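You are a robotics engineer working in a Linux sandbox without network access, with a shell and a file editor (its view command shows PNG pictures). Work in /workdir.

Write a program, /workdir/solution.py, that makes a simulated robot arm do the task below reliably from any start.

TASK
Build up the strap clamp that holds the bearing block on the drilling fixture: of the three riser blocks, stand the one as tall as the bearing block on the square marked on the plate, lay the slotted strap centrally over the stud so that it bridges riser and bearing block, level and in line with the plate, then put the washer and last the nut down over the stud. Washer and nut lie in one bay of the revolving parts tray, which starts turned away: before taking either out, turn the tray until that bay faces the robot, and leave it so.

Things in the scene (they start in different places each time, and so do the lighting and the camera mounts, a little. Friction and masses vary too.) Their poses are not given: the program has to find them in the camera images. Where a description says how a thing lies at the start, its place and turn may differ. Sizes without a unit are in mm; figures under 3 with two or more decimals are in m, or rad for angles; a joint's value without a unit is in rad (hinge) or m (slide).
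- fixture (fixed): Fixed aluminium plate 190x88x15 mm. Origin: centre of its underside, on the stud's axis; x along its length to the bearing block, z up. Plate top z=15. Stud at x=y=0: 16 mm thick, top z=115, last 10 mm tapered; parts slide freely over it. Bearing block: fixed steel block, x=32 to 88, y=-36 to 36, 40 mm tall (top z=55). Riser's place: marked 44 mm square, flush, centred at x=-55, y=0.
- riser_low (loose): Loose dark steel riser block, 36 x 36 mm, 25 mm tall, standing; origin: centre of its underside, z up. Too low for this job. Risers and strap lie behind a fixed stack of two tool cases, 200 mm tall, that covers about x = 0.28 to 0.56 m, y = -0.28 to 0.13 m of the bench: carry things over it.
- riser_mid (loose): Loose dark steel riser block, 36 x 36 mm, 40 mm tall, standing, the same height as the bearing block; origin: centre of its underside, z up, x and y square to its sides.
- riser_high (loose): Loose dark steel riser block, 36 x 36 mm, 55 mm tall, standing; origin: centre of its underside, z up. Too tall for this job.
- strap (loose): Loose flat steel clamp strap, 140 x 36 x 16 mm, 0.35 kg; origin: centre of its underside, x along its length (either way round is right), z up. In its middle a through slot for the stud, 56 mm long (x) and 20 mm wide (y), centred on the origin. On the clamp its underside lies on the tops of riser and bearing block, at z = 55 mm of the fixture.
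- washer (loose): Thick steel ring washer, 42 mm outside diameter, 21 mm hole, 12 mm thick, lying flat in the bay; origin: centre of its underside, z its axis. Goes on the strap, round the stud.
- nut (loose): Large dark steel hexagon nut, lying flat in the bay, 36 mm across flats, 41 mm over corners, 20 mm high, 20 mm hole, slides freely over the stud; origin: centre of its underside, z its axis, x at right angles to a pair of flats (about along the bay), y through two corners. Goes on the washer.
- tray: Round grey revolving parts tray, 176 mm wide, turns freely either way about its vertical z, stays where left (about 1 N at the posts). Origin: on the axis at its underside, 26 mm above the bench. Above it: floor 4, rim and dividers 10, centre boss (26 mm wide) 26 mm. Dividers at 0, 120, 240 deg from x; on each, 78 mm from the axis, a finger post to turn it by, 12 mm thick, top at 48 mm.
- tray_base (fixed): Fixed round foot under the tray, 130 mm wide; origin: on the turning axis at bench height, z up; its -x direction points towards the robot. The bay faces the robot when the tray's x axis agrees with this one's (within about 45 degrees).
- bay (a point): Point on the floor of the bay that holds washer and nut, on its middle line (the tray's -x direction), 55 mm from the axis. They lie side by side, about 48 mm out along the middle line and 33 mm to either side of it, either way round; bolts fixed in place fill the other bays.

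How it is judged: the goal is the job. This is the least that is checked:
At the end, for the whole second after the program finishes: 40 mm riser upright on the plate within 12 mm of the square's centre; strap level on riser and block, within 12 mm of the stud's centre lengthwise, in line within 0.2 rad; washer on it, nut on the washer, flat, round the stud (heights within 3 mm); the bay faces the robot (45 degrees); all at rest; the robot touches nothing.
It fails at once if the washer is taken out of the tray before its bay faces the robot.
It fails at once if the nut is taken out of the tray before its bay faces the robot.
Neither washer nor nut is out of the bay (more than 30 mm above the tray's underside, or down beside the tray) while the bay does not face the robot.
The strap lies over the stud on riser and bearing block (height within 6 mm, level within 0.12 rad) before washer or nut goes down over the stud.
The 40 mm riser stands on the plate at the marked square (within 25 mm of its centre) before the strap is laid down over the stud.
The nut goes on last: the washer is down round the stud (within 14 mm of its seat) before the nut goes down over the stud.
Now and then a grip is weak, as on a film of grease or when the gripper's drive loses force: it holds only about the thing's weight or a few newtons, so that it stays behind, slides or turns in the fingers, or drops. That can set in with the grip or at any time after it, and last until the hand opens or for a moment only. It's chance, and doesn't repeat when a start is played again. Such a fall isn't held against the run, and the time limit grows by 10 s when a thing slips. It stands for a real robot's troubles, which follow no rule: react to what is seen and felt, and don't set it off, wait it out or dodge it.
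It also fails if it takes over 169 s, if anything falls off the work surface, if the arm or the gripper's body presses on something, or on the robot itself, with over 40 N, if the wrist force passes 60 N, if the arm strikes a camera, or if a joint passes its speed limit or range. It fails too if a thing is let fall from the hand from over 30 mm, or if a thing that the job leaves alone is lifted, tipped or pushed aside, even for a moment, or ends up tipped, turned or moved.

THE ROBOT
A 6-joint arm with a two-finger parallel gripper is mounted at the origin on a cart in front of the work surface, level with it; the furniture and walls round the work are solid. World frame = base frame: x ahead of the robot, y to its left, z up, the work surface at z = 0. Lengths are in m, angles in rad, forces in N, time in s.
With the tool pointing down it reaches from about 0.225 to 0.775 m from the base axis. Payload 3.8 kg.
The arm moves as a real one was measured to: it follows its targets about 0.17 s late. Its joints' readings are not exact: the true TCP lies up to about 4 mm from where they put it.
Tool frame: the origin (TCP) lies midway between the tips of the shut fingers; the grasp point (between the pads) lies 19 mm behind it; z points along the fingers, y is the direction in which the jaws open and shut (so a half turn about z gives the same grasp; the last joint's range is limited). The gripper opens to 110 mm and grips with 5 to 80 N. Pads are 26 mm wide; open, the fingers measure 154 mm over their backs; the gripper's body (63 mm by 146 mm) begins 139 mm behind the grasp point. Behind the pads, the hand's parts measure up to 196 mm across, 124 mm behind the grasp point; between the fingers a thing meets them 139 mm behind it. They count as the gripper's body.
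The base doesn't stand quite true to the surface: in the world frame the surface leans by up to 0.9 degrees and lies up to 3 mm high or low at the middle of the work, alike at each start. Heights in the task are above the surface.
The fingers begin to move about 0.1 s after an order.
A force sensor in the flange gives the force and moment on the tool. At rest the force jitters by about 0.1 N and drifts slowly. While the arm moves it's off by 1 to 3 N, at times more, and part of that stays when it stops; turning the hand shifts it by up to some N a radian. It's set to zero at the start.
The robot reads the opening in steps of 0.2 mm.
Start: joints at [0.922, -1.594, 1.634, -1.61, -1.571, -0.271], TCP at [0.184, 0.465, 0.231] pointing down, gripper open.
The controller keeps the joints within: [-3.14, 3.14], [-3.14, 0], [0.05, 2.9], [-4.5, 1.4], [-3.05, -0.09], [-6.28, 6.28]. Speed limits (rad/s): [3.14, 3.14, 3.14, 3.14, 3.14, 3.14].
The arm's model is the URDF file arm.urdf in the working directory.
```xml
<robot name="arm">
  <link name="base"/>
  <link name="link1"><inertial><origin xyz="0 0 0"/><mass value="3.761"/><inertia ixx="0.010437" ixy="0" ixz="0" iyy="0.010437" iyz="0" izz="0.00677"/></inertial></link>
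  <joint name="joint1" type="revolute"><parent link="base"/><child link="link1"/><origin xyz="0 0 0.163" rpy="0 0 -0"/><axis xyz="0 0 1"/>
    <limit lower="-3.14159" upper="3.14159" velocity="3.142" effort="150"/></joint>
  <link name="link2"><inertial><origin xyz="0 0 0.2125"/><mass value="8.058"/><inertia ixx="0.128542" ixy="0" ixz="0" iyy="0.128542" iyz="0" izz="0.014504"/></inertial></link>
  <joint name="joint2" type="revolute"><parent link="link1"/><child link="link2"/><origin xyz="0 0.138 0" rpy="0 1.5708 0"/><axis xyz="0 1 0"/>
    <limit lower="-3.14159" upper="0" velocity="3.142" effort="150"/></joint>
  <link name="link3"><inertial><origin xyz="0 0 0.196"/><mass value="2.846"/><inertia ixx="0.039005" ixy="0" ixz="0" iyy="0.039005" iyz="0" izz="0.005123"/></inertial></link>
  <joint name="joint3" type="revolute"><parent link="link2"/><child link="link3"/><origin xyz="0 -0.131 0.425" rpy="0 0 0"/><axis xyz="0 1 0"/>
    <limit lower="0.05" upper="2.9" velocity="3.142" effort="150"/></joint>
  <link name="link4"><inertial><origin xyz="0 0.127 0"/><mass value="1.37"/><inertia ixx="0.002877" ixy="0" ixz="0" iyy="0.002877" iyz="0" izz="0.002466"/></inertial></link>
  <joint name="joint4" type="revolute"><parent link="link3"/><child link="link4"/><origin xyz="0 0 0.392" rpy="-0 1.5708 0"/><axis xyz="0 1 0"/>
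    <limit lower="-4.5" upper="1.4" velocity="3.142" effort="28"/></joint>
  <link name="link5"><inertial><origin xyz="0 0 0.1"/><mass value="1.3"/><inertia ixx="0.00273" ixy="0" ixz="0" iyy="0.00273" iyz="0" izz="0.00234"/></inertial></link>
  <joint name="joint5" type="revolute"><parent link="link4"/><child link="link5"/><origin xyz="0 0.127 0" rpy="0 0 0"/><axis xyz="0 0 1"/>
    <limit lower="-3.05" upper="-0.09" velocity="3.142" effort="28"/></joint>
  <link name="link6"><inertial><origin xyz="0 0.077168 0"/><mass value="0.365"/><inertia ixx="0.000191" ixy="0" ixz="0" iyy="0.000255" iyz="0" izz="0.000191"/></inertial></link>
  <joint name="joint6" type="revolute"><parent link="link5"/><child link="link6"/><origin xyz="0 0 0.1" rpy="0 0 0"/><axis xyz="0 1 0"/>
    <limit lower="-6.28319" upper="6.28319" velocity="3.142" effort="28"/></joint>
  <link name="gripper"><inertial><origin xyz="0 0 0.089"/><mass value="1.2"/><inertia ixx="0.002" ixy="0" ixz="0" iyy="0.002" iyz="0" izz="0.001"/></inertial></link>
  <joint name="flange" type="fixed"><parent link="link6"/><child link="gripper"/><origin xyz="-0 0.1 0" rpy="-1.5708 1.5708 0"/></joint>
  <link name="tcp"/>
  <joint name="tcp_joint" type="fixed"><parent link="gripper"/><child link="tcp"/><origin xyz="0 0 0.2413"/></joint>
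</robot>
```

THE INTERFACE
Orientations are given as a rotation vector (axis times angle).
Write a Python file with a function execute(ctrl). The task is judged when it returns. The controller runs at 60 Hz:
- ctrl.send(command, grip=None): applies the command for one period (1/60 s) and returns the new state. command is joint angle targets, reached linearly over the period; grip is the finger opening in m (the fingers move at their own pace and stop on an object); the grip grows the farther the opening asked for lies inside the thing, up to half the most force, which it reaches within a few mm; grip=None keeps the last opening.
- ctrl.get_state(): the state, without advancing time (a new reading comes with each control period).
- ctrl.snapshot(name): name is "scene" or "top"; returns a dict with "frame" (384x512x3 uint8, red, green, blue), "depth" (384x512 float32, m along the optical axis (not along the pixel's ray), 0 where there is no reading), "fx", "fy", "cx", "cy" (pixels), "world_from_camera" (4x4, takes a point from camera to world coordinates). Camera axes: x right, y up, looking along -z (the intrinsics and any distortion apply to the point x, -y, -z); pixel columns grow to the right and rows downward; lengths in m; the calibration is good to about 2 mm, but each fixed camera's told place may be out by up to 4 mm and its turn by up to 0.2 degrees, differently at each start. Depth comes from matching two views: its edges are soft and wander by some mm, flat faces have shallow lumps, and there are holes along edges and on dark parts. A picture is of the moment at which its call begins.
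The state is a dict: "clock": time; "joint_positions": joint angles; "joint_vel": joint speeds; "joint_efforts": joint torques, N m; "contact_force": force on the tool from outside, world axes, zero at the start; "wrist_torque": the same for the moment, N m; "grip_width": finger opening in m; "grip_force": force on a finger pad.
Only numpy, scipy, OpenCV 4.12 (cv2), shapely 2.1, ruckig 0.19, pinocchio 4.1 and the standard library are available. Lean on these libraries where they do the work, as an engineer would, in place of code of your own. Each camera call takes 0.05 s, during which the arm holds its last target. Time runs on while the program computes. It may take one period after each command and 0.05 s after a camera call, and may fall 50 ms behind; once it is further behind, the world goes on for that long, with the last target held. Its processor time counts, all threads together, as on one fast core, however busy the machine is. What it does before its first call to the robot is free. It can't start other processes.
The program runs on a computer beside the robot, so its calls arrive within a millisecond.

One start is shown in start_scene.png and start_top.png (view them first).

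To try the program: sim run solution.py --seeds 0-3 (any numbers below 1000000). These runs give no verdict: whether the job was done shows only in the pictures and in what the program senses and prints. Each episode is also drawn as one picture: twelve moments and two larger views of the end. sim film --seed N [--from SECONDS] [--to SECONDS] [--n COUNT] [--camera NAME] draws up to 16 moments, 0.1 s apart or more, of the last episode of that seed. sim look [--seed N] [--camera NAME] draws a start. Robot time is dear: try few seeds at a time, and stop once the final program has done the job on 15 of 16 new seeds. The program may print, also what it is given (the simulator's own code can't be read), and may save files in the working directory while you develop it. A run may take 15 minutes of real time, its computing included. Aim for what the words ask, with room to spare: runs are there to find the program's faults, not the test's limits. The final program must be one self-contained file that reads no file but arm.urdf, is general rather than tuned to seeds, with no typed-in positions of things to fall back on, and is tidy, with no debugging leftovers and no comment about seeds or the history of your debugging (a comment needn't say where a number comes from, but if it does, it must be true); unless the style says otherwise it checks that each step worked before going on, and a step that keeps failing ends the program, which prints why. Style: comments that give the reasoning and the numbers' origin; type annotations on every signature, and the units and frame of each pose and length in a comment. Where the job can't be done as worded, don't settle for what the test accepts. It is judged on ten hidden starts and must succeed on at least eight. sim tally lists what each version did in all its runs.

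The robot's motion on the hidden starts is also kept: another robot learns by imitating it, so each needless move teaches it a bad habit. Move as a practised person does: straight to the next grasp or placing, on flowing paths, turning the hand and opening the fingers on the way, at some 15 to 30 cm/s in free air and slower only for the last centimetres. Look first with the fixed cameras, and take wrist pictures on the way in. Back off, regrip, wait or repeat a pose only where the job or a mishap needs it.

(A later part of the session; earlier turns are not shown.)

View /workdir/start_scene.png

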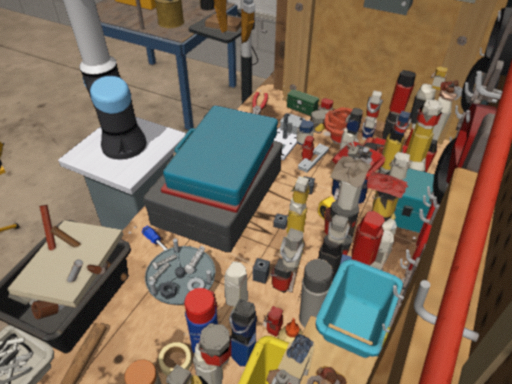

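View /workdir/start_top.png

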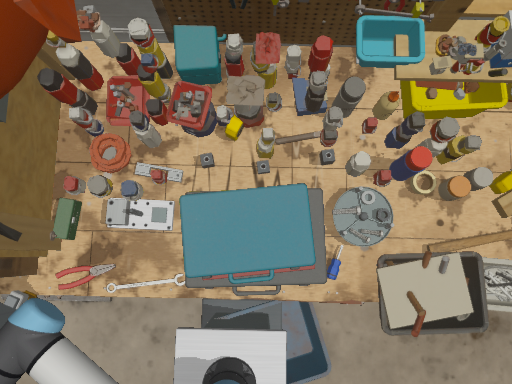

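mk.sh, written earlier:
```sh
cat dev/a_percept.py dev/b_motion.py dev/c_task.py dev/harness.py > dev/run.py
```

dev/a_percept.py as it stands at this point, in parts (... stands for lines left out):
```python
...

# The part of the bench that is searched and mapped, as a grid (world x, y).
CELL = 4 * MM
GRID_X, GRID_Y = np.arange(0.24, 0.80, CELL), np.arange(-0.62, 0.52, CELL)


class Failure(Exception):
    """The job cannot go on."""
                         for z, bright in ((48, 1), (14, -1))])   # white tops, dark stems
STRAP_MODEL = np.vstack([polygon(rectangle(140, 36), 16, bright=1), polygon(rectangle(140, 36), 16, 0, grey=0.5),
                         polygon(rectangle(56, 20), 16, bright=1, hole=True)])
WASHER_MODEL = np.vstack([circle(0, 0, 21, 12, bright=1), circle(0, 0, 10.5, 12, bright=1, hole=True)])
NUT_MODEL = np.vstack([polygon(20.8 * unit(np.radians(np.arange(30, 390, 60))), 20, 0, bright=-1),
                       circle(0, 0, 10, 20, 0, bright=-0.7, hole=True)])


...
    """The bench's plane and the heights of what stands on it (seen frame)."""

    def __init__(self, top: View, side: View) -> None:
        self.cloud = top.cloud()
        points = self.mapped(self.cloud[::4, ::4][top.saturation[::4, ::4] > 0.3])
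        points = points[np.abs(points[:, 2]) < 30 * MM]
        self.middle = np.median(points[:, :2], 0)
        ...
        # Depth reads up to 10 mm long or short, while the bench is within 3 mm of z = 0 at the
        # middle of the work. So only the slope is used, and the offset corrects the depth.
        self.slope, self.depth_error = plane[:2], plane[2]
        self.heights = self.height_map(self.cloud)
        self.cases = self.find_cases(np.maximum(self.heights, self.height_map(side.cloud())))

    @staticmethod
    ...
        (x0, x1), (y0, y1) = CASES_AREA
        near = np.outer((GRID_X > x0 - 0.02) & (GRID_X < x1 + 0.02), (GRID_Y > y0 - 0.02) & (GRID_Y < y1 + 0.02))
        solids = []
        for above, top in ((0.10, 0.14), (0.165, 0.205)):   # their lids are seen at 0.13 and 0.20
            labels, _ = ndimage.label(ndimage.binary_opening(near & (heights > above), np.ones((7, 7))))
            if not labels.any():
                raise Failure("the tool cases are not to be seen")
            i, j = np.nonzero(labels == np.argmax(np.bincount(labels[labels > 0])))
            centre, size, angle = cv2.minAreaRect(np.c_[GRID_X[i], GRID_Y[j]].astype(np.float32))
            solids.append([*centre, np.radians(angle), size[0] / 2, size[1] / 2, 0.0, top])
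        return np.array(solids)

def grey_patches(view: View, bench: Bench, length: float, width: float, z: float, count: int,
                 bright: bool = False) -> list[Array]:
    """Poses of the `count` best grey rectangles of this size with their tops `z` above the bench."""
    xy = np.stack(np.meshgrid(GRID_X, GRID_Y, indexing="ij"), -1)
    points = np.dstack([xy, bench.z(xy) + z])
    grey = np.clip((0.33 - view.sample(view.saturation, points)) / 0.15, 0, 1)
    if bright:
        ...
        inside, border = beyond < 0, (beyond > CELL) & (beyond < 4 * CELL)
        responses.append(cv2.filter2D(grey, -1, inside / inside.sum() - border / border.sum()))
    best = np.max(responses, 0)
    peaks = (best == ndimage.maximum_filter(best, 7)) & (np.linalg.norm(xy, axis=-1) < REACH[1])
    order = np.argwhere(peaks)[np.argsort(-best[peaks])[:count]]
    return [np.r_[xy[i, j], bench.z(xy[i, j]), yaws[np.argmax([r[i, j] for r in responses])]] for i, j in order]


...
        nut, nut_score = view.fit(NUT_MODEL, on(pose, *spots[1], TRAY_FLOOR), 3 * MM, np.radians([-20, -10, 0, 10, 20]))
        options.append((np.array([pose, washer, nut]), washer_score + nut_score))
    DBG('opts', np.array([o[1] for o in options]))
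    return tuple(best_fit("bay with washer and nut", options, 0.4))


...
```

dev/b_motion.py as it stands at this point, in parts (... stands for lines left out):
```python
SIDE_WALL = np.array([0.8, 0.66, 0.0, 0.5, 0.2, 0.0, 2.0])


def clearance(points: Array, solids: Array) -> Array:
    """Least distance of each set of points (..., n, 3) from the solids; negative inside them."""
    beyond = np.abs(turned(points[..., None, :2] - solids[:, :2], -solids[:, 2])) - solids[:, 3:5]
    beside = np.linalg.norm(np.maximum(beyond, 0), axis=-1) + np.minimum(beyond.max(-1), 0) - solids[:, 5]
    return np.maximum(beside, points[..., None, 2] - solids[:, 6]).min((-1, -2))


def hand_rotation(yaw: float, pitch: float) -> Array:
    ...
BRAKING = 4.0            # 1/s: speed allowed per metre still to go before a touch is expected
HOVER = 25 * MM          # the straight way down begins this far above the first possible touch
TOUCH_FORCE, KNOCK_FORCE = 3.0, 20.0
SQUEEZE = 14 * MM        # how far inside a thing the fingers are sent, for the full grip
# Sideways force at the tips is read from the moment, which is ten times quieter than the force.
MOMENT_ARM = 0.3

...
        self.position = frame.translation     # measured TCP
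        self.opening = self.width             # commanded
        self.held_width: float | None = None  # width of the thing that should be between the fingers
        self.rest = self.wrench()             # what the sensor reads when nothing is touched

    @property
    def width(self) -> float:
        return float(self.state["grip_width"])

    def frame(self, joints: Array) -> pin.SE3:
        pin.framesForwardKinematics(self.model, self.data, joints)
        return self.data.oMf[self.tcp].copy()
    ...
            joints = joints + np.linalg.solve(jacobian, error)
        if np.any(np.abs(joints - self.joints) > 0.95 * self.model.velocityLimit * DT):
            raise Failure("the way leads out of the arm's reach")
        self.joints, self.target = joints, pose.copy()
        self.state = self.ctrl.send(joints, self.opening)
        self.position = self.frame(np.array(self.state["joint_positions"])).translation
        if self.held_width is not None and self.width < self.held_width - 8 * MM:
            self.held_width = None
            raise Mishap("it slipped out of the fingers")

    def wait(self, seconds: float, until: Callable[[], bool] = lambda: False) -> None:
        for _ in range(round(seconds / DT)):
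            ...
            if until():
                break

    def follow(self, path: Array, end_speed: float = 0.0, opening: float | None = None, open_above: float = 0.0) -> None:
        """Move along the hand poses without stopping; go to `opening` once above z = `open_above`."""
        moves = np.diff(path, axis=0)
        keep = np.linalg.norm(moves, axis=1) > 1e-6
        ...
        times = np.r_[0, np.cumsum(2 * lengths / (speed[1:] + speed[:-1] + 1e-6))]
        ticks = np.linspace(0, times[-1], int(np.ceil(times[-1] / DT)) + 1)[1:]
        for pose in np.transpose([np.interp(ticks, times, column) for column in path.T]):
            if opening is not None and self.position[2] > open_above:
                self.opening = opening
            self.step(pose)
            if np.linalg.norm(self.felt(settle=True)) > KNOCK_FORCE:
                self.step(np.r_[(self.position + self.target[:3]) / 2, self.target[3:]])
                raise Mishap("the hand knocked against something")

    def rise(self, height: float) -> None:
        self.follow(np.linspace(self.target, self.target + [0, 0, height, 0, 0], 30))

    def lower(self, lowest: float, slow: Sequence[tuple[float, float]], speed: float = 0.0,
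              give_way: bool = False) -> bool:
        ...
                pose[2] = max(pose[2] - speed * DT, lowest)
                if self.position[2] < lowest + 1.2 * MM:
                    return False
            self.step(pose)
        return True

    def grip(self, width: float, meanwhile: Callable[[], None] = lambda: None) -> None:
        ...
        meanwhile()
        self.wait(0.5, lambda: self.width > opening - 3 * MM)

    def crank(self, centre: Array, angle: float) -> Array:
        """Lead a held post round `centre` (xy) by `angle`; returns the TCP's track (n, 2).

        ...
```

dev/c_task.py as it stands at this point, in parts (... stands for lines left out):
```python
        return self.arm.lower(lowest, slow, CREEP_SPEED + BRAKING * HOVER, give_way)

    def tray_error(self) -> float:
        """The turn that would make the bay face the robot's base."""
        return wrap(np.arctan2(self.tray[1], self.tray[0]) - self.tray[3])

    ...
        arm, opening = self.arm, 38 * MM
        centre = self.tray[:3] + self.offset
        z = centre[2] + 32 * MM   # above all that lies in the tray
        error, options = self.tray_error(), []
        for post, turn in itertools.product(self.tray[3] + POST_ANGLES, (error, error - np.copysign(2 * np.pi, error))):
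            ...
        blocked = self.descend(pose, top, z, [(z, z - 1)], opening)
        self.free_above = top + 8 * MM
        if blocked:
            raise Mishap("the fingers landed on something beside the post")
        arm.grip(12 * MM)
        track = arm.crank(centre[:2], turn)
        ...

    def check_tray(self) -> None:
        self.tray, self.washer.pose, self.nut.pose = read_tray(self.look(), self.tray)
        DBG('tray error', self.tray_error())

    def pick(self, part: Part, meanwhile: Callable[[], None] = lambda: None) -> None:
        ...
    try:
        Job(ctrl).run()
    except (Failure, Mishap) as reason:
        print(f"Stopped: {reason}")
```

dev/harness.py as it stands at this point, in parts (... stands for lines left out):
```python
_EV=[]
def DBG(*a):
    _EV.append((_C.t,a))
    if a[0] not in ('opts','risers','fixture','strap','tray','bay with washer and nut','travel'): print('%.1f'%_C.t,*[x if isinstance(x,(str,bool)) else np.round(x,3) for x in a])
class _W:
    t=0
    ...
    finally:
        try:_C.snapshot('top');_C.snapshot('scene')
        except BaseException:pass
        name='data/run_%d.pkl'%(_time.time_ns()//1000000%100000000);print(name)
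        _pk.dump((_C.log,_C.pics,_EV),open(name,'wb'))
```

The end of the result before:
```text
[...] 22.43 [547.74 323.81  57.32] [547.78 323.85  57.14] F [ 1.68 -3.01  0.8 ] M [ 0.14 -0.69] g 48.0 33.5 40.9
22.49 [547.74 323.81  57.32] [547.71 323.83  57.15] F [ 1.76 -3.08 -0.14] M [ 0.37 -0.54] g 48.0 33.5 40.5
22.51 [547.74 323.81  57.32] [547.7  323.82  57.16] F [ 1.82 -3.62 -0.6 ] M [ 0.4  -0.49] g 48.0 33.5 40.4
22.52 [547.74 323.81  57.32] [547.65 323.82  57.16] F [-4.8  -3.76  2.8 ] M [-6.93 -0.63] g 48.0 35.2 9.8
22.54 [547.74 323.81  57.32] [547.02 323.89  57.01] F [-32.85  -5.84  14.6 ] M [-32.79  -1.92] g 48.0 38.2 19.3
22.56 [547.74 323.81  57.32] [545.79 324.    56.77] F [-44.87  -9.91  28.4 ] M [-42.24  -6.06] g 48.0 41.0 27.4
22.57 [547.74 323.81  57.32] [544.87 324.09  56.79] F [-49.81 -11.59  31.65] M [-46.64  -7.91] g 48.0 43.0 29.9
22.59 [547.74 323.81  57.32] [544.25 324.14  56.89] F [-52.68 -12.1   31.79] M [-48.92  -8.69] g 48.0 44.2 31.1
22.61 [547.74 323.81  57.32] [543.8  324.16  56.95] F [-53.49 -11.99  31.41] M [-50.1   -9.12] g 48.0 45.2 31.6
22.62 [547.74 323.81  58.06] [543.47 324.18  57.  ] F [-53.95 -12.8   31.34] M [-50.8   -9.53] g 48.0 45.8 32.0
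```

```bash
cd /workdir; cat > dev/probe.py <<'E'

def execute(ctrl):
    global _C
    _C=_W(ctrl);j=Job(_C);a=j.arm;a.opening=0.;b=j.bench
    a.follow(np.linspace(a.target,np.r_[.25,.3,.25,-np.pi/2,0],50))
    for n,x,y in (('canblue',.54,.30),('cangrey',.55,.39),('coil',.60,.355),('coil2',.64,.315),('red',.58,.22),('greybottle',.705,.25),('box',.72,.13),('tape',.735,.02),('yellowbottle',.675,-.085),('white',.63,-.35),('red2',.59,-.425),('tallblue',.615,-.485),('bin',.34,-.46)):
        h=ndimage.maximum_filter(b.heights,3)[Bench.cell(np.array([x,y]))]
        p=a.target.copy();up=p.copy();up[2]=.24
        a.follow(np.linspace(p,up,20));g=np.r_[x,y,.24,p[3:]];a.follow(np.linspace(up,g,30));a.wait(.4)
        a.rest=a.wrench()
        t=a.lower(max(h-.035,.02),[(h+.02,-1)])
        print(n,round(h*1e3),t,np.round(a.position*1e3))
E
cat dev/a_percept.py dev/b_motion.py dev/c_task.py dev/harness.py dev/probe.py > dev/run2.py; sim run dev/run2.py --seeds 0
```

```text
seed 0: ran (82.41 s, 0.36 s of it while the program computed)
  peaks (forces smoothed over 0.04 s; joint_speed as a share of its limit): {'wrist_N': 7.68, 'joint_speed': 0.37}
  printed:
    canblue 80 False [540. 300.  46.]
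    cangrey 60 True [550. 390.  27.]
    coil 107 True [600. 355. 108.]
    coil2 119 True [640. 315. 108.]
    red 77 False [580. 220.  43.]
    greybottle 210 False [705. 250. 176.]
    box 143 False [720. 130. 109.]
    tape 66 True [735.  20.  68.]
    yellowbottle 195 False [675. -85. 161.]
    white 126 False [ 630. -350.   92.]
    red2 92 False [ 590. -425.   58.]
    tallblue 189 True [ 615. -485.  194.]
    bin 140 False [ 340. -460.  106.]
seed 0 drawn, picture: /workdir/pics/film_24_0.png
1 run
```

```bash
cd /workdir; python - <<'E'
s=open('dev/a_percept.py').read()
s=s.replace('''WASHER_MODEL = np.vstack([circle(0, 0, 21, 12, bright=1), circle(0, 0, 10.5, 12, bright=1, hole=True)])''',
'''WASHER_MODEL = np.vstack([circle(0, 0, 21, 12, bright=1), circle(0, 0, 21, 12, 0, grey=0.5),
                          circle(0, 0, 10.5, 12, bright=1, grey=0.5, hole=True)])''')
s=s.replace("20, 0, bright=-1),\n                       circle(0, 0, 10, 20, 0, bright=-0.7, hole=True)])","19, 0, bright=-1, grey=0.5),\n                       circle(0, 0, 10, 19, 0, bright=-0.7, grey=0.35, hole=True)])")
s=s.replace("options, 0.4))","options, 0.35))")
s=s.replace('''        self.cloud = top.cloud()
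''','''        self.view, self.cloud = top, top.cloud()
''')
s=s.replace('''        self.heights = self.height_map(self.cloud)
''','''        self.heights = self.height_map(self.cloud) - np.float32(self.depth_error)
''')
s=s.replace("for above, top in ((0.10, 0.14), (0.165, 0.205)):   # their lids are seen at 0.13 and 0.20","for above, top in ((0.10, 0.13), (0.165, 0.20)):   # the lower lid's height is read from the depth picture")
s=s.replace("size[1] / 2, 0.0, top])","size[1] / 2, 0.0, top + self.z(np.array(centre))])")
s=s.replace('''GRID_X, GRID_Y = np.arange(0.24, 0.80, CELL), np.arange(-0.62, 0.52, CELL)
''','''GRID_X, GRID_Y = np.arange(0.24, 0.80, CELL), np.arange(-0.62, 0.52, CELL)
GRID = np.stack(np.meshgrid(GRID_X, GRID_Y, indexing="ij"), -1)
''')
s=s.replace('''    xy = np.stack(np.meshgrid(GRID_X, GRID_Y, indexing="ij"), -1)
    points = np.dstack([xy, bench.z(xy) + z])''','''    points = np.dstack([GRID, bench.z(GRID) + z])''').replace("np.linalg.norm(xy, axis=-1) < REACH[1]","np.linalg.norm(GRID, axis=-1) < REACH[1]").replace("np.r_[xy[i, j], bench.z(xy[i, j]),","np.r_[GRID[i, j], bench.z(GRID[i, j]),")
s+='''

def newcomers(view: View, bench: Bench, count: int) -> Array:
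    """Up to `count` points (n, 3) on top of things that were not there at the start."""
    rise = np.where((view.depth > 0) & (bench.view.depth > 0), bench.view.depth - view.depth, 0)
    rise[np.abs(rise) > 0.1] = 0   # the arm, then or now
    rise = cv2.GaussianBlur(cv2.medianBlur(rise.astype(np.float32), 5), (0, 0), 3)
    peaks = (rise == ndimage.maximum_filter(rise, 9)) & (rise > 3 * MM)
    return Bench.mapped(view.cloud()[peaks][np.argsort(-rise[peaks])])[:count]
'''
open('dev/a_percept.py','w').write(s)

s=open('dev/b_motion.py').read()
s=s.replace('''def clearance(points: Array, solids: Array) -> Array:
    """Least distance of each set of points (..., n, 3) from the solids; negative inside them."""
    beyond = np.abs(turned(points[..., None, :2] - solids[:, :2], -solids[:, 2])) - solids[:, 3:5]
    beside = np.linalg.norm(np.maximum(beyond, 0), axis=-1) + np.minimum(beyond.max(-1), 0) - solids[:, 5]
    return np.maximum(beside, points[..., None, 2] - solids[:, 6]).min((-1, -2))
''','''def beside(points: Array, solids: Array) -> Array:
    """Distance in plan of each point from each solid (last axis); negative inside."""
    beyond = np.abs(turned(points[..., None, :2] - solids[:, :2], -solids[:, 2])) - solids[:, 3:5]
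    along, across = beyond[..., 0], beyond[..., 1]
    return np.hypot(np.maximum(along, 0), np.maximum(across, 0)) + np.minimum(np.maximum(along, across), 0) - solids[:, 5]


def clearance(points: Array, solids: Array) -> Array:
    """Least distance of each set of points (..., n, 3) from the solids; negative inside them."""
    return np.maximum(beside(points, solids), points[..., None, 2] - solids[:, 6]).min((-1, -2))
''')
s=s.replace('''SQUEEZE = 14 * MM        # how far inside a thing the fingers are sent, for the full grip
''','''# The pads give: the opening reads 2 to 5 mm less than the thing held. Sent SQUEEZE inside it, the
# fingers press with 40 N; a reading GONE inside it means that they are empty.
SQUEEZE, GONE = 14 * MM, 8 * MM
FIRM_GRIP = 30.0         # a grip that is going weak shows as less force on the pads than this
''')
s=s.replace('''        self.rest = self.wrench() ''','''        self.weak_ticks = 0                   # periods for which this grip has been weak
        self.velocity = np.zeros(5)           # of the target
        self.rest = self.wrench() ''')
s=s.replace('''        self.joints, self.target = joints, pose.copy()
''','''        self.joints, self.velocity, self.target = joints, (pose - self.target) / DT, pose.copy()
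''')
s=s.replace('''        if self.held_width is not None and self.width < self.held_width - 8 * MM:
            self.held_width = None
            raise Mishap("it slipped out of the fingers")
''','''        if self.held_width is not None:
            self.weak_ticks += self.state["grip_force"] < FIRM_GRIP
            if self.width < self.held_width - GONE:
                self.held_width = None
                self.halt()
                raise Mishap("it slipped out of the fingers")

    def halt(self) -> None:
        for share in np.linspace(0.85, 0, 7)[:, None] * self.velocity * DT:
            self.step(self.target + share)
''')
s=s.replace('''    def frame(self''','''    @property
    def slipping(self) -> bool:
        return self.weak_ticks >= 3

    def frame(self''')
s=s.replace('''    def follow(self, path: Array, end_speed: float = 0.0, opening: float | None = None, open_above: float = 0.0) -> None:
        """Move along the hand poses without stopping; go to `opening` once above z = `open_above`."""''','''    def follow(self, path: Array, end_speed: float = 0.0, watch: Callable[[], None] = lambda: None) -> None:
        """Move along the hand poses (n, 5) without stopping; `watch` is called every period."""''')
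s=s.replace('''            if opening is not None and self.position[2] > open_above:
                self.opening = opening
            self.step(pose)
''','''            self.step(pose)
            watch()
''')
s=s.replace('''                self.step(np.r_[(self.position + self.target[:3]) / 2, self.target[3:]])
                raise Mishap("the hand knocked against something")

    def rise(self, height: float) -> None:
        self.follow(np.linspace(self.target, self.target + [0, 0, height, 0, 0], 30))
''','''                for back in np.linspace(self.target[:3], self.position, 4)[1:]:
                    self.step(np.r_[back, self.target[3:]])
                raise Mishap("the hand knocked against something")

    def shift(self, x: float = 0.0, y: float = 0.0, z: float = 0.0) -> None:
        self.follow(np.linspace(self.target, self.target + [x, y, z, 0, 0], 30))
''')
a=s.index("    def grip(");b=s.index("    def crank(")
s=s[:a]+'''    def grip(self, width: float) -> None:
        """Close on a thing of this width, and afresh if the grip does not come firm."""
        for _ in range(3):
            self.opening = max(width - SQUEEZE, 0.0)
            self.wait(0.6, lambda: self.state["grip_force"] > FIRM_GRIP and self.width < width + 1.5 * MM)
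            self.wait(0.05)
            DBG('grip', self.width * 1e3, self.state["grip_force"])
            if not -GONE < self.width - width < 6 * MM:
                raise Mishap(f"the fingers closed to {self.width / MM:.0f} mm, not {width / MM:.0f} mm")
            if self.state["grip_force"] > FIRM_GRIP:
                self.held_width, self.weak_ticks = width, 0
                return
            self.release(width)
        raise Mishap("the grip stays weak")

    def release(self, width: float, meanwhile: Callable[[], None] = lambda: None) -> None:
        """Let go of a thing of this width; `meanwhile` runs while the fingers finish moving.

        They open gradually and only just clear of it, as their backs may meet something nearby.
        """
        self.held_width, before = None, self.wrench()
        for self.opening in np.linspace(min(self.width, width), width + RELEASE_GAP, 7):
            self.step(self.target)
            if np.linalg.norm((self.wrench() - before)[:2]) > KNOCK_FORCE:
                break
        meanwhile()
        self.wait(0.4, lambda: self.width > self.opening - 2 * MM)
        self.rest = self.wrench()

'''+s[b:]
s=s.replace("FIRM_GRIP = 30.0","RELEASE_GAP = 6 * MM\nFIRM_GRIP = 30.0")
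open('dev/b_motion.py','w').write(s)
E
cat > dev/c_task.py <<'E'


# ---------------------------------------------------------------- the job
ATTEMPTS = 4
GRASP_GAP = 12 * MM      # how much wider than a part the fingers come down round it
ROOM = 8 * MM            # clearance from known solids that a hand pose should have


@dataclass(eq=False)
class Part:
    name: str
    model: Array
    size: tuple[float, float, float]   # length, width (between the pads), height
    symmetry: float                    # yaw step after which it is gripped alike
    across: float                      # hand yaw, relative to the part's, that puts the pads on its sides
    tip_heights: tuple[float, ...]     # of the fingertips above its underside, best first
    seat: Array                        # pose on the finished clamp
    on_stud: bool
    pose: Array                        # where it lies, or last lay

    @property
    def is_ring(self) -> bool:
        return self.symmetry < np.pi / 2

    def solid(self) -> Array:
        length, width, height = self.size
        return solid(self.pose, height, radius=21 * MM) if self.is_ring else solid(self.pose, height, length, width)


class Job:
    def __init__(self, ctrl: Any) -> None:
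        self.ctrl, self.arm = ctrl, Arm(ctrl)
        view = self.look(6)
        self.bench = Bench(view, View([ctrl.snapshot("scene")]))
        self.fixture = find_fixture(view, self.bench)
        self.tray, washer, nut = read_tray(view, find_tray(view, self.bench))
        low, riser, high = find_risers(view, self.bench, self.tray)
        self.spare_risers = [solid(pose, height, 36 * MM, 36 * MM) for pose, height in zip((low, high), RISER_HEIGHTS[::2])]
        self.parts = self.riser, self.strap, self.washer, self.nut = [
            Part("riser", riser_model(40 * MM), (36 * MM, 36 * MM, 40 * MM), np.pi / 2, 0, (12 * MM, 22 * MM),
                 on(self.fixture, SQUARE_X, z=PLATE_TOP), False, riser),
            Part("strap", STRAP_MODEL, (140 * MM, 36 * MM, 16 * MM), np.pi, 0, (4 * MM,),
                 on(self.fixture, z=BLOCK_TOP), True, find_strap(view, self.bench)),
            Part("washer", WASHER_MODEL, (42 * MM, 42 * MM, 12 * MM), np.pi / 18, 0, (0.0,),
                 on(self.fixture, z=BLOCK_TOP + 16 * MM), True, washer),
            Part("nut", NUT_MODEL, (36 * MM, 36 * MM, 20 * MM), np.pi / 3, np.pi / 2, (0.0,),
                 on(self.fixture, z=BLOCK_TOP + 28 * MM), True, nut)]
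        self.offset = np.zeros(3)        # arm frame minus seen frame, as felt at the tray
        self.stud_offset = np.zeros(3)   # what the stud's taper has shown must be added at the fixture
        self.rim_felt = self.tray_checked = False
        self.held: Part | None = None
        self.grasp = self.arm.target     # hand pose at which the held part was gripped
        self.tip_height = 0.0            # of the fingertips above the held part's underside
        self.clutter = self.map_clutter()

    def look(self, count: int) -> View:
        return View([self.ctrl.snapshot("top") for _ in range(count)])

    # ------------------------------------------------------------ planning

    def map_clutter(self) -> Array:
        """Heights, on the grid, of all that is not part of the job, grown by a cell."""
        heights = np.where(self.bench.heights > 20 * MM, self.bench.heights, 0)
        known = np.array([*self.spare_risers, self.riser.solid(), self.strap.solid(), *self.bench.cases,
                          solid(self.tray, 0, radius=78 * MM)])
        heights[beside(GRID, known).min(-1) < 14 * MM] = 0   # with their blurred edges
        heights[beside(GRID, solid(self.fixture, 0, 0.190, 0.088)[None])[..., 0] < 0] = 0
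        return ndimage.maximum_filter(heights, 3)

    def solids(self, without: Part | None = None) -> Array:
        """What the hand must keep clear of, arm frame. The first three are wall and cases."""
        fixture, tray = self.fixture, self.tray
        rows = [SIDE_WALL, *self.bench.cases, *self.spare_risers,
                solid(fixture, PLATE_TOP, 0.190, 0.088), solid(fixture, STUD_TOP, radius=8 * MM),
                solid(on(fixture, 60 * MM), BLOCK_TOP, 56 * MM, 72 * MM),
                solid(tray, TRAY_FLOOR, radius=88 * MM), solid(tray, 26 * MM, radius=13 * MM),
                *(solid(on(tray, *POST_RADIUS * unit(a)), POST_TOP, radius=6 * MM) for a in POST_ANGLES),
                *(part.solid() for part in self.parts if part is not without)]
        return np.array(rows) + np.r_[self.offset[:2], 0, 0, 0, 0, self.offset[2]]

    def yaws(self, yaw: float, symmetry: float, near: float) -> Array:
        """All hand yaws equivalent to `yaw`, within half a turn of `near`."""
        return near + wrap(yaw - near + np.arange(0, 2 * np.pi - 1e-6, symmetry))

    def awkwardness(self, poses: Array, opening: float, solids: Array) -> Array:
        """Cost of each hand pose for want of room or reach; 1 is worth a radian of turning."""
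        points = carried(hand_outline(opening), poses)
        room = clearance(points, solids[solids[:, 6] > poses[:, 2].min()])
        # Parts may lie right in among the clutter, so it cannot always be avoided: its cost is capped.
        in_clutter = np.sum(points[..., 2] < self.clutter[Bench.cell(points[..., :2] - self.offset[:2])], -1)
        wrist = np.array([self.arm.wrist_angle(pose) for pose in poses])
        reach = np.linalg.norm(carried(np.array([[0, 0, -0.34]]), poses)[:, 0, :2], axis=1)
        return ((np.maximum(ROOM - room, 0) + 5 * np.maximum(2 * MM - room, 0)) / MM + 8 * in_clutter / (in_clutter + 2)
                + 100 * ((np.abs(wrist) > 5.7) | (reach > REACH[1])))

    def placing(self, part: Part, grasp: Array, tip_height: float) -> tuple[Array, float]:
        """Best hand pose for seating a part that is gripped at the hand pose `grasp`, and its cost."""
        seat = part.seat[:3] + self.offset + self.stud_offset + [0, 0, tip_height]
        unturned = grasp[3] + np.arctan2(seat[1], seat[0]) - np.arctan2(grasp[1], grasp[0])
        yaws = self.yaws(unturned, np.pi / 9, unturned) if part.is_ring else self.yaws(part.seat[3], part.symmetry, unturned)
        poses = np.array([np.r_[seat, yaw, grasp[4]] for yaw in yaws])
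        solids = self.solids(part)
        cost = self.awkwardness(poses, part.size[1] + RELEASE_GAP, solids[:3] if part.on_stud else solids) + np.abs(yaws - unturned)
        return poses[np.argmin(cost)], cost.min()

    def grasping(self, part: Part, opening: float, in_bay: bool) -> Array:
        """Best hand pose for gripping a part, with a view to seating it too."""
        arm, base = self.arm, part.pose[:3] + self.offset
        yaws = self.yaws(part.pose[3] + part.across, part.symmetry, arm.target[3])
        # In the tray there is no room for the fingers beside a part: they stay above the rim.
        tips = (TRAY_RIM - TRAY_FLOOR,) if in_bay else part.tip_heights
        # A lean keeps the hand off the tool cases. Rings are gripped too near the tips for that.
        pitches = (0.0,) if part.is_ring else np.radians([0, -8, 8, -16, 16, -24, 24])
        options = list(itertools.product(tips, yaws, pitches))
        poses = np.array([np.r_[base + [0, 0, tip], yaw, pitch] for tip, yaw, pitch in options])
        cost = self.awkwardness(poses, opening, self.solids(part)) + 10 * np.abs(poses[:, 4]) + 200 * (poses[:, 2] - base[2])
        cost += np.abs([arm.wrist_angle(pose) - arm.joints[5] for pose in poses])
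        if in_bay:
            # With the jaws along the bay the inner finger comes down on a divider, and neither
            # can get behind a wall or onto the bolts.
            cost += 30 * np.abs(wrap(poses[:, 3] - self.tray[3] - np.pi / 2, np.pi))
        best = np.argsort(cost)[:1 if part.is_ring else 8]
        DBG('grasp', part.name, cost[best], np.array([self.placing(part, poses[i], options[i][0])[1] for i in best]))
        return poses[min(best, key=lambda i: cost[i] + self.placing(part, poses[i], options[i][0])[1])]

    def arch(self, goal: Array, opening: float) -> tuple[Array, float]:
        """Hand poses up, across and down to `goal`, as low and as round as there is room for,
        and the z up to which they rise straight."""
        start, outline, hang = self.arm.target, hand_outline(opening), 0.0
        if self.held:
            edge, hang = turned(self.held.model[::4, :2], -self.held.across), self.tip_height
            outline = np.vstack([outline, np.c_[edge, np.full(len(edge), -hang)] @ hand_rotation(0, start[4])])
        solids = self.solids(self.held)
        across = np.linalg.norm(goal[:2] - start[:2]) + 1e-9

        def poses(share: Array, z: Any) -> Array:
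            return np.c_[start[:2] + np.outer(share, goal[:2] - start[:2]), z + 0 * share,
                         start[3:] + np.outer(smoothstep(share), goal[3:] - start[3:])]

        def bend(end: int, foot: float) -> tuple[Array, Array]:
            """Shares of the way and heights of the widest clear bend at the start (0) or the end (1)."""
            t = np.linspace(0, 1, 41)
            for width in (0.25, 0.15, 0.1, 0.06, 0.035, 0.02):
                share, z = np.abs(end - t ** 2 * min(width / across, 0.5)), cruise - (cruise - foot) * (1 - t) ** 2
                points = carried(outline, poses(share[::5], z[::5]))
                room = clearance(points, solids)
                in_clutter = np.sum(points[..., 2] < self.clutter[Bench.cell(points[..., :2])], -1)
                if room.min() >= min(room[0] - MM, 20 * MM) and in_clutter.max() <= in_clutter[0]:
                    break
            return share, z

        neighbours = solids[3:][beside(start, solids[3:]) < 50 * MM]
        foot = max([start[2], *(neighbours[:, 6] + hang + 8 * MM)])
        level = carried(outline, poses(np.linspace(0, 1, 24), 0.0))
        # Each point's height on the level stretch, if that lay at z = 0, against what lies under it.
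        under = np.max(np.where(beside(level, solids[1:]) < 20 * MM, solids[1:, 6], 0), -1)
        under = np.maximum(under, ndimage.maximum_filter(self.clutter, 7)[Bench.cell(level[..., :2])])
        cruise = max(np.max(under - level[..., 2]) + 25 * MM, goal[2] + 25 * MM, foot + (25 * MM if foot > start[2] else 0))
        (up, up_z), (down, down_z) = bend(0, foot), bend(1, goal[2])
        share = np.r_[np.zeros(15), up, np.linspace(up[-1], down[-1], 40), down[::-1]]
        DBG('travel', cruise, foot, up[-1] * across, (1 - down[-1]) * across)
        return poses(share, np.r_[np.linspace(start[2], foot, 15), up_z, np.full(40, cruise), down_z[::-1]]), foot

    # ------------------------------------------------------------ moves

    def travel(self, goal: Array, opening: float | None = None, end_speed: float = 0.0,
               watch: Callable[[], None] = lambda: None) -> None:
        """Go to the hand pose in one arch; an empty hand takes up `opening` on the way."""
        path, foot = self.arch(goal, max(self.arm.width, opening or 0.0))

        def each_period() -> None:
            if opening is not None and self.arm.position[2] > foot - 5 * MM:
                self.arm.opening = opening
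            watch()

        self.arm.follow(path, end_speed, each_period)

    def come_in(self, pose: Array, first_touch: float, opening: float | None = None,
                watch: Callable[[], None] = lambda: None) -> float:
        """Travel to above the hand pose, still sinking on arrival; returns that speed."""
        speed = CREEP_SPEED + BRAKING * HOVER
        self.travel(np.r_[pose[:2], first_touch + HOVER, pose[3:]], opening, speed, watch)
        return speed

    def step_aside(self) -> View:
        """Draw the arm back towards its base, out of the top camera's way, and look."""
        arm = self.arm
        self.travel(np.r_[0.28 * arm.target[:2] / np.linalg.norm(arm.target[:2]), 0.23, arm.target[3], 0.0])
        arm.wait(0.2)
        return self.look(6)

    # ------------------------------------------------------------ the tray

    def tray_error(self) -> float:
        """The turn that would make the bay face the robot's base."""
        return wrap(np.arctan2(self.tray[1], self.tray[0]) - self.tray[3])

    def crank_tray(self) -> None:
        arm, opening = self.arm, 38 * MM   # wide, as the two frames are not yet tied together
        centre = self.tray[:3] + self.offset
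        z = centre[2] + 32 * MM            # above all that lies in the tray
        error, options = self.tray_error(), []
        for post, turn in itertools.product(self.tray[3] + POST_ANGLES, (error, error - np.copysign(2 * np.pi, error))):
            # The jaws close along the post's circle: that way the tray just turns to suit them.
            sweep = np.linspace(0, turn, 10)
            for yaw in self.yaws(post, np.pi, arm.target[3]):
                arc = np.c_[centre[:2] + POST_RADIUS * unit(post + sweep), z + 0 * sweep, yaw + sweep, 0 * sweep]
                cost = (self.awkwardness(arc, opening, self.solids()[:3]).max() + 3 * abs(turn)
                        + abs(arm.wrist_angle(arc[0]) - arm.joints[5]))
                options.append((cost, arc[0], turn))
        _, pose, turn = min(options, key=lambda option: option[0])
        if arm.lower(z, [(z, -np.inf)], self.come_in(pose, centre[2] + POST_TOP, opening)):
            raise Mishap("the fingers landed on something beside the post")
        arm.grip(12 * MM)
        track = arm.crank(centre[:2], turn)
        arm.release(18 * MM)
        self.tray[3] += turn
        fit = optimize.least_squares(lambda c: np.linalg.norm(track - c[:2], axis=1) - c[2], np.r_[centre[:2], POST_RADIUS])
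        DBG('crank', turn, (fit.x[:2] - self.tray[:2]) * 1e3, fit.x[2] * 1e3, np.std(fit.fun) * 1e3)
        # A short or uneven arc (the post slid in the fingers) says too little about the axis.
        if abs(turn) > 1 and np.std(fit.fun) < 0.5 * MM:
            self.offset[:2] = fit.x[:2] - self.tray[:2]

    def check_tray(self, view: View) -> None:
        self.tray, self.washer.pose, self.nut.pose = read_tray(view, self.tray)
        DBG('tray error', self.tray_error())
        self.tray_checked = abs(self.tray_error()) < np.radians(20)

    def turn_tray(self, and_look: bool) -> None:
        """Turn the bay to the robot. Without `and_look` the camera's check is left for later."""
        for _ in range(ATTEMPTS):
            try:
                self.crank_tray()
                if not and_look:
                    return
            except Mishap as mishap:
                print(f"tray: {mishap}")
                self.arm.release(32 * MM)
            self.check_tray(self.step_aside())
            if self.tray_checked:
                return
        raise Failure("the tray's bay could not be turned to the robot")

    # ------------------------------------------------------------ the parts

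    def pick(self, part: Part, attempt: int) -> None:
        arm, (_, width, height) = self.arm, part.size
        opening = width + GRASP_GAP + min(attempt, 2) * 3 * MM
        in_bay = np.linalg.norm(part.pose[:2] - self.tray[:2]) < 88 * MM and part.is_ring
        pose = self.grasping(part, opening, in_bay)
        z, base = pose[2], part.pose[2] + self.offset[2]
        speed = self.come_in(pose, base + height, opening)
        if part.is_ring and not (in_bay and self.rim_felt):
            # The washer stands only 6 mm above the rim, about the error in the heights. So the
            # fingertips feel for the rim (or for whatever a dropped ring lies on).
            if not arm.lower(z - 9 * MM, [(z + 5 * MM, -np.inf)], speed) or arm.position[2] > z + 8 * MM:
                raise Mishap("the fingertips did not touch down where they should")
            error = arm.position[2] + 0.6 * MM - z   # they give by that much before the touch is felt
            DBG('rim', error * 1e3)
            if in_bay:
                self.offset[2], self.rim_felt = self.offset[2] + error, True
            self.tip_height = z - base + 0.4 * MM
            arm.step(np.r_[pose[:2], z + error + 0.4 * MM, pose[3:]])
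            arm.wait(0.05)
        else:
            z += (0.4 if part is self.washer else 2) * MM * in_bay
            if arm.lower(z, [(z + 2 * MM, -np.inf)], speed):
                DBG('pick touched', (arm.position[2] - z) * 1e3)
                if arm.position[2] > base + height - 4 * MM:
                    raise Mishap("the fingers landed on something")
                arm.shift(z=1 * MM)
            self.tip_height = arm.target[2] - base
        arm.grip(width)
        self.held, self.grasp = part, arm.target.copy()

    def refuge(self) -> tuple[Array, float]:
        """The nearest place to put the held part down (hand pose), and how far off it is.

        That is where it came from, or the upper tool case's lid.
        """
        hand, lid = self.arm.target, self.solids()[2]
        inset = lid[3:5] - self.held.size[0] / 2 - 15 * MM
        xy = lid[:2] + turned(np.clip(turned(hand[:2] - lid[:2], -lid[2]), -inset, inset), lid[2])
        places = [self.grasp, np.r_[xy, lid[6] + self.tip_height, hand[3:]]]
        ways = [np.linalg.norm(p[:2] - hand[:2]) + abs(p[2] - hand[2]) * (2 if p[2] > hand[2] else 0.5) for p in places]
        return places[np.argmin(ways)], min(ways)

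    def let_go(self, meanwhile: Callable[[], None] = lambda: None) -> None:
        arm, part = self.arm, self.held
        part.pose = np.r_[arm.target[:3] - self.offset - [0, 0, self.tip_height], arm.target[3] - part.across]
        self.held = None
        arm.release(part.size[1], meanwhile)

    def place(self, part: Part) -> None:
        arm = self.arm
        pose, _ = self.placing(part, self.grasp, self.tip_height)
        seat, tip = pose[2], pose[2] + self.fixture[2] + STUD_TOP - part.seat[2]

        def mind_the_grip() -> None:
            to_go = np.linalg.norm(pose[:2] - arm.target[:2]) + 0.5 * abs(arm.target[2] - tip)
            if arm.slipping and self.refuge()[1] < to_go:
                arm.halt()
                raise Mishap("the grip went weak")

        speed = self.come_in(pose, tip if part.on_stud else seat + 25 * MM, watch=mind_the_grip)
        # In a weak grip the part may hang lower than it did.
        slow = [(seat + (15 if arm.slipping else 3) * MM, -np.inf)]
        if part.on_stud:
            slow.insert(0, (tip + (8 if arm.slipping else 2) * MM, tip - TAPER))
        touched = arm.lower(seat - 8 * MM, slow, speed, give_way=part.on_stud)
        if part.on_stud:
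            # Should the hole have missed the taper and stand on the stud's end, try round about.
            angles = np.radians([0, 180, 60, 240, 120, 300]) if part.is_ring else np.radians([90, 270])
            for aside in (radius * unit(pose[3] + angle) for radius in (6 * MM, 11 * MM) for angle in angles):
                if arm.position[2] < tip - TAPER or arm.slipping:
                    break
                DBG('search', aside * 1e3, (arm.position - pose[:3]) * 1e3)
                arm.shift(z=3 * MM)
                arm.shift(*(pose[:2] + aside - arm.target[:2]))
                arm.wait(0.1)
                arm.rest = arm.wrench()
                touched = arm.lower(seat - 8 * MM, [(arm.target[2], tip - TAPER), slow[1]], give_way=True)
        above = arm.position[2] - seat
        DBG('place', part.name, touched, (arm.position - pose[:3]) * 1e3, arm.target)
        if above > 22 * MM:   # too high to let go
            raise Mishap("it does not go down to its seat")
        if part.on_stud and not arm.slipping:
            self.stud_offset[:2] += arm.target[:2] - pose[:2]
        sure = touched and abs(above) < 5 * MM and not arm.slipping
        # The arm is now well clear of the tray: the time to look at that.
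        self.let_go(lambda: self.check_tray(self.look(1)) if part is self.strap and not self.tray_checked else None)
        if not sure:
            raise Mishap("it may not be properly seated")
        part.pose[:3] = part.seat[:3]

    def set_down(self) -> None:
        arm, (pose, _) = self.arm, self.refuge()
        direct = np.linalg.norm(pose[:2] - arm.target[:2]) < 2 * MM
        speed = 0.0 if direct else self.come_in(pose, pose[2])
        arm.lower(pose[2] - 10 * MM, [(pose[2] + 12 * MM, -np.inf)], speed)
        if arm.position[2] > pose[2] + 40 * MM:
            raise Failure("there is no place to put the part down")
        part = self.held
        self.let_go()
        part.pose[2] = pose[2] - self.offset[2] - self.tip_height

    def feel_on_stud(self, part: Part) -> bool:
        """Close the fingers where a ring belongs on the stud; true if it lies there."""
        arm, width = self.arm, part.size[1]
        arm.opening = width + GRASP_GAP
        arm.wait(0.4, lambda: arm.width > width + 8 * MM)
        z = part.seat[2] + self.offset[2] + 5 * MM
        if arm.target[2] > z and arm.lower(z, [(z + 3 * MM, -np.inf)]):
            return False
        arm.grip(width)
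        arm.release(width)
        part.pose[:3] = part.seat[:3]
        return True

    def locate(self, part: Part, view: View) -> None:
        """Find a part that was dropped or put down: where it last lay, or where something is new."""
        others = self.solids(part)[1:] - np.r_[self.offset[:2], 0, 0, 0, 0, self.offset[2]]
        supports = others[others[:, 3] + others[:, 5] > 15 * MM]
        things = np.array([*self.spare_risers, *(other.solid() for other in self.parts if other is not part)])
        turns = np.arange(0, part.symmetry, 0.15 if part.size[0] < 0.1 else 0.08)
        guesses = [part.pose, part.seat] if part is self.strap else [part.pose]
        for point in newcomers(view, self.bench, 12):
            tops = supports[(beside(point, supports) < 5 * MM) & (supports[:, 6] < point[2] + 5 * MM), 6]
            top = max([self.bench.z(point[:2]), *tops])
            guesses.append(np.r_[point[:2], top, 0.0])
        fits = []
        for guess in guesses:
            pose, _ = view.fit(part.model, guess, 18 * MM, turns)
            if part is self.strap:   # the depth shows its two ends rather than its middle
                pose, _ = max((view.fit(part.model, on(pose, x), 6 * MM) for x in np.linspace(-0.06, 0.06, 11)),
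                              key=lambda fit: fit[1])
            if not np.any((beside(pose, things) < 0) & (things[:, 6] > pose[2] + 5 * MM)):
                fits.append(view.fit(part.model, pose, 3 * MM))
        DBG('located', np.array(sorted(f[1] for f in fits)[::-1]))
        if not fits:
            raise Failure(f"the {part.name} is lost")
        part.pose = best_fit(f"lost {part.name}", fits, 0.42 if part is self.riser else 0.2)

    def recover(self, part: Part) -> bool:
        """After a mishap, get the hand empty and find the part; true if it lies on its seat."""
        arm = self.arm
        try:
            if arm.held_width is not None:
                self.set_down()
            self.held = None
            over_stud = np.linalg.norm(arm.target[:2] - part.seat[:2] - self.offset[:2]) < 12 * MM
            if part.is_ring and over_stud and self.feel_on_stud(part):
                return True
        except Mishap as mishap:
            print(f"{part.name}: {mishap}")
            if arm.held_width is not None:
                raise Failure(f"the {part.name} can be neither seated nor put down") from mishap
        self.held = None
        arm.release(max(arm.width, part.size[1]))
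        self.locate(part, self.step_aside())
        error = part.pose - part.seat
        aligned = part.is_ring or abs(wrap(error[3], part.symmetry)) < 0.1
        return np.linalg.norm(error[:2]) < 6 * MM and abs(error[2]) < 8 * MM and aligned

    def mount(self, part: Part) -> None:
        for attempt in range(ATTEMPTS):
            try:
                self.pick(part, attempt)
                self.place(part)
                return
            except Mishap as mishap:
                print(f"{part.name}: {mishap}")
                if self.recover(part):
                    return
        raise Failure(f"the {part.name} could not be put in place in {ATTEMPTS} attempts")

    def run(self) -> None:
        self.turn_tray(and_look=False)
        self.mount(self.riser)
        self.mount(self.strap)
        if not self.tray_checked:
            self.check_tray(self.step_aside())
        if not self.tray_checked:
            self.turn_tray(and_look=True)
        self.mount(self.washer)
        self.mount(self.nut)
        clear = self.fixture[2] + self.offset[2] + STUD_TOP + 25 * MM
        self.arm.shift(z=max(clear - self.arm.target[2], 0))
        self.arm.wait(0.3)


def execute(ctrl: Any) -> None:
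    cv2.setNumThreads(1)
    try:
        Job(ctrl).run()
    except (Failure, Mishap) as reason:
        print(f"Stopped: {reason}")
E
python - <<'E'
s=open('/workdir/dev/harness.py').read()
s=s.replace("'tray','bay with washer and nut','travel')","'tray','bay with washer and nut','travel','riser','grasp','grip')")
s=s.replace("        name='data","""        w=[l[2]['clock'] for i,l in enumerate(_C.log) if i>12 and 2<l[2]['grip_force']<30 and all(k[1]==l[1] for k in _C.log[i-12:i]) and _C.log[i-1][2]['grip_force']>=30]
        print('weak at',w)
        name='data""")
open('/workdir/dev/harness.py','w').write(s)
E
sh dev/mk.sh; sim run dev/run.py --seeds 3-10 | grep -v -e drawn -e printed
```

```text
seed 3: ran (45.7 s, 0.47 s of it while the program computed)
  peaks (forces smoothed over 0.04 s; joint_speed as a share of its limit): {'wrist_N': 11.8, 'joint_speed': 0.44}
    8.7 crank -2.06 [-0.061  0.741] 78.173 0.022
    15.2 place riser True [0.273 0.02  1.072] [ 0.459  0.235  0.026 -4.687  0.14 ]
    22.9 place strap True [1.214 0.036 0.667] [ 0.459  0.29   0.057 -4.687  0.   ]
    23.0 tray error -0.018
    27.5 rim -1.623
    33.2 place washer True [0.316 0.211 2.031] [ 0.459  0.29   0.075 -4.221  0.   ]
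    43.3 place nut True [0.146 0.49  1.823] [ 0.459  0.29   0.089 -4.34   0.   ]
    weak at []
    data/run_19323770.pkl
seed 4: ran (46.46 s, 0.29 s of it while the program computed)
  peaks (forces smoothed over 0.04 s; joint_speed as a share of its limit): {'wrist_N': 11.43, 'joint_speed': 0.47}
    9.0 crank -2.723 [ 5.635 -4.218] 77.799 0.083
    16.3 place riser True [ 0.168  0.129 -0.133] [ 0.422  0.247  0.026 -1.697  0.   ]
    23.2 place strap True [0.209 0.082 0.02 ] [ 0.429  0.302  0.057 -1.697  0.   ]
    23.3 tray error 0.052
    27.8 rim -0.861
    33.7 place washer True [-0.469  2.356  0.241] [ 0.428  0.304  0.075 -1.089  0.   ]
    44.0 place nut True [0.188 0.085 0.047] [ 0.428  0.304  0.089 -1.032  0.   ]
    weak at []
    data/run_19323234.pkl
seed 5: stopped at 24.27 s: the force at the wrist passed 60 N (24.27 s, 0.23 s of it while the program computed)
  peaks (forces smoothed over 0.04 s; joint_speed as a share of its limit): {'wrist_N': 61.29, 'joint_speed': 0.39}
    8.9 crank 2.344 [ 1.799 -2.828] 74.618 0.062
    16.2 place riser True [0.088 0.07  0.321] [0.545 0.269 0.026 1.507 0.14 ]
    23.5 place strap True [-0.53  -0.134  0.062] [0.548 0.323 0.057 1.507 0.   ]
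    23.6 tray error -0.082
    washer: the hand knocked against something
    weak at []
    data/run_19303444.pkl
seed 6: ran (53.08 s, 3.56 s of it while the program computed)
  peaks (forces smoothed over 0.04 s; joint_speed as a share of its limit): {'wrist_N': 9.1, 'joint_speed': 0.45}
    8.5 crank -2.236 [-1.04  -0.939] 76.604 0.026
    14.7 place riser True [0.125 0.026 1.367] [ 0.525  0.252  0.027 -4.747  0.   ]
    21.6 place strap True [ 1.999 -0.081  5.598] [ 0.529  0.307  0.063 -4.747  0.   ]
    21.7 tray error 0.016
    strap: it may not be properly seated
    24.3 located [0.513 0.51  0.51  0.286 0.277 0.234 0.199 0.195 0.188 0.184 0.183 0.158 0.144 0.134]
    24.3 lost strap [0.527 0.307 0.053 1.533] 0.513
    31.4 rim -2.198
    washer: the fingers closed to 34 mm, not 42 mm
    34.2 located [0.411 0.301 0.286 0.252 0.2   0.196 0.171 0.166 0.157 0.143 0.142 0.066]
    34.2 lost washer [ 0.486 -0.368  0.033  5.846] 0.411
    washer: the fingers closed to 34 mm, not 42 mm
    39.9 located [0.408 0.302 0.285 0.273 0.254 0.2   0.196 0.162 0.158 0.136 0.105 0.066 0.064]
    39.9 lost washer [ 0.486 -0.368  0.033  5.86 ] 0.408
    washer: the fingers closed to 34 mm, not 42 mm
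    45.6 located [0.407 0.347 0.312 0.299 0.205 0.2   0.196 0.17  0.167 0.154 0.138 0.098]
    45.6 lost washer [ 0.486 -0.368  0.033  5.86 ] 0.407
    washer: the fingers closed to 34 mm, not 42 mm
    51.2 located [0.414 0.309 0.299 0.285 0.2   0.17  0.169 0.168 0.146 0.142 0.133 0.067]
    51.2 lost washer [ 0.487 -0.368  0.033  5.894] 0.414
    Stopped: the washer could not be put in place in 4 attempts
    weak at []
    data/run_19353208.pkl
seed 7: ran (56.4 s, 0.48 s of it while the program computed)
  peaks (forces smoothed over 0.04 s; joint_speed as a share of its limit): {'wrist_N': 12.28, 'joint_speed': 0.45}
    9.7 crank -3.197 [-1.816 -2.266] 78.142 0.035
    17.1 place riser True [0.419 0.117 0.645] [ 0.445  0.247  0.026 -4.792  0.   ]
    24.6 place strap True [ 1.431 -0.049  1.072] [ 0.451  0.302  0.058 -4.792  0.   ]
    24.7 tray error -0.003
    29.3 rim 0.304
    35.5 place washer True [ 0.336  0.473 -0.109] [ 0.451  0.302  0.076 -4.135  0.   ]
    nut: the grip went weak
    44.9 located [0.51  0.509 0.321 0.298 0.277 0.243 0.235 0.226 0.203 0.175 0.162 0.156 0.122]
    44.9 lost nut [ 0.422 -0.443  0.032  0.885] 0.51
    54.0 place nut True [ 0.488  1.28  -0.31 ] [ 0.451  0.303  0.089 -4.518  0.   ]
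    weak at [40.5333]
    data/run_19367044.pkl
seed 8: ran (48.46 s, 0.47 s of it while the program computed)
  peaks (forces smoothed over 0.04 s; joint_speed as a share of its limit): {'wrist_N': 12.12, 'joint_speed': 0.49}
    9.3 crank 3.016 [ 1.367 -1.625] 77.779 0.043
    16.8 place riser True [0.123 0.147 0.131] [0.418 0.284 0.026 1.659 0.   ]
    24.6 place strap True [0.187 0.097 0.291] [0.413 0.339 0.057 1.659 0.   ]
    24.7 tray error -0.02
    29.3 rim -0.13
    35.4 place washer True [ 0.634  0.753 -0.361] [0.414 0.34  0.075 2.184 0.   ]
    46.0 place nut True [ 0.075  0.567 -0.673] [0.414 0.34  0.088 2.342 0.   ]
    weak at []
    data/run_19364744.pkl
seed 9: ran (51.7 s, 0.45 s of it while the program computed)
  peaks (forces smoothed over 0.04 s; joint_speed as a share of its limit): {'wrist_N': 10.91, 'joint_speed': 0.45}
    8.9 crank 2.262 [-3.635 -3.852] 82.699 0.032
    16.1 place riser True [0.194 0.164 0.719] [ 0.512  0.237  0.026 -1.485  0.14 ]
    22.5 place strap True [0.216 0.073 0.633] [ 0.507  0.292  0.058 -1.485  0.   ]
    22.6 tray error 0.133
    27.0 rim -0.41
    32.8 place washer True [0.242 1.273 0.535] [ 0.507  0.293  0.076 -1.185  0.   ]
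    48.6 place nut True [ 0.076  0.029 -6.146] [ 0.507  0.293  0.083 -1.41   0.   ]
    nut: it may not be properly seated
    weak at []
    data/run_19379838.pkl
seed 10: ran (47.8 s, 0.47 s of it while the program computed)
  peaks (forces smoothed over 0.04 s; joint_speed as a share of its limit): {'wrist_N': 12.42, 'joint_speed': 0.39}
    9.7 crank 2.799 [ 0.401 -3.846] 74.001 0.104
    16.3 place riser True [ 0.335  0.09  -0.682] [ 0.444  0.24   0.026 -1.678  0.   ]
    23.1 place strap True [0.172 0.068 0.008] [ 0.45   0.294  0.058 -1.678  0.   ]
    23.2 tray error -0.098
    27.7 rim 1.126
    34.3 place washer True [ 0.213  0.075 -5.171] [ 0.45   0.294  0.073 -0.879  0.   ]
    washer: it may not be properly seated
    45.4 place nut True [ 0.294  2.928 -1.942] [ 0.45   0.297  0.089 -1.111  0.   ]
    weak at [33.7333]
    data/run_19397128.pkl
8 run
```

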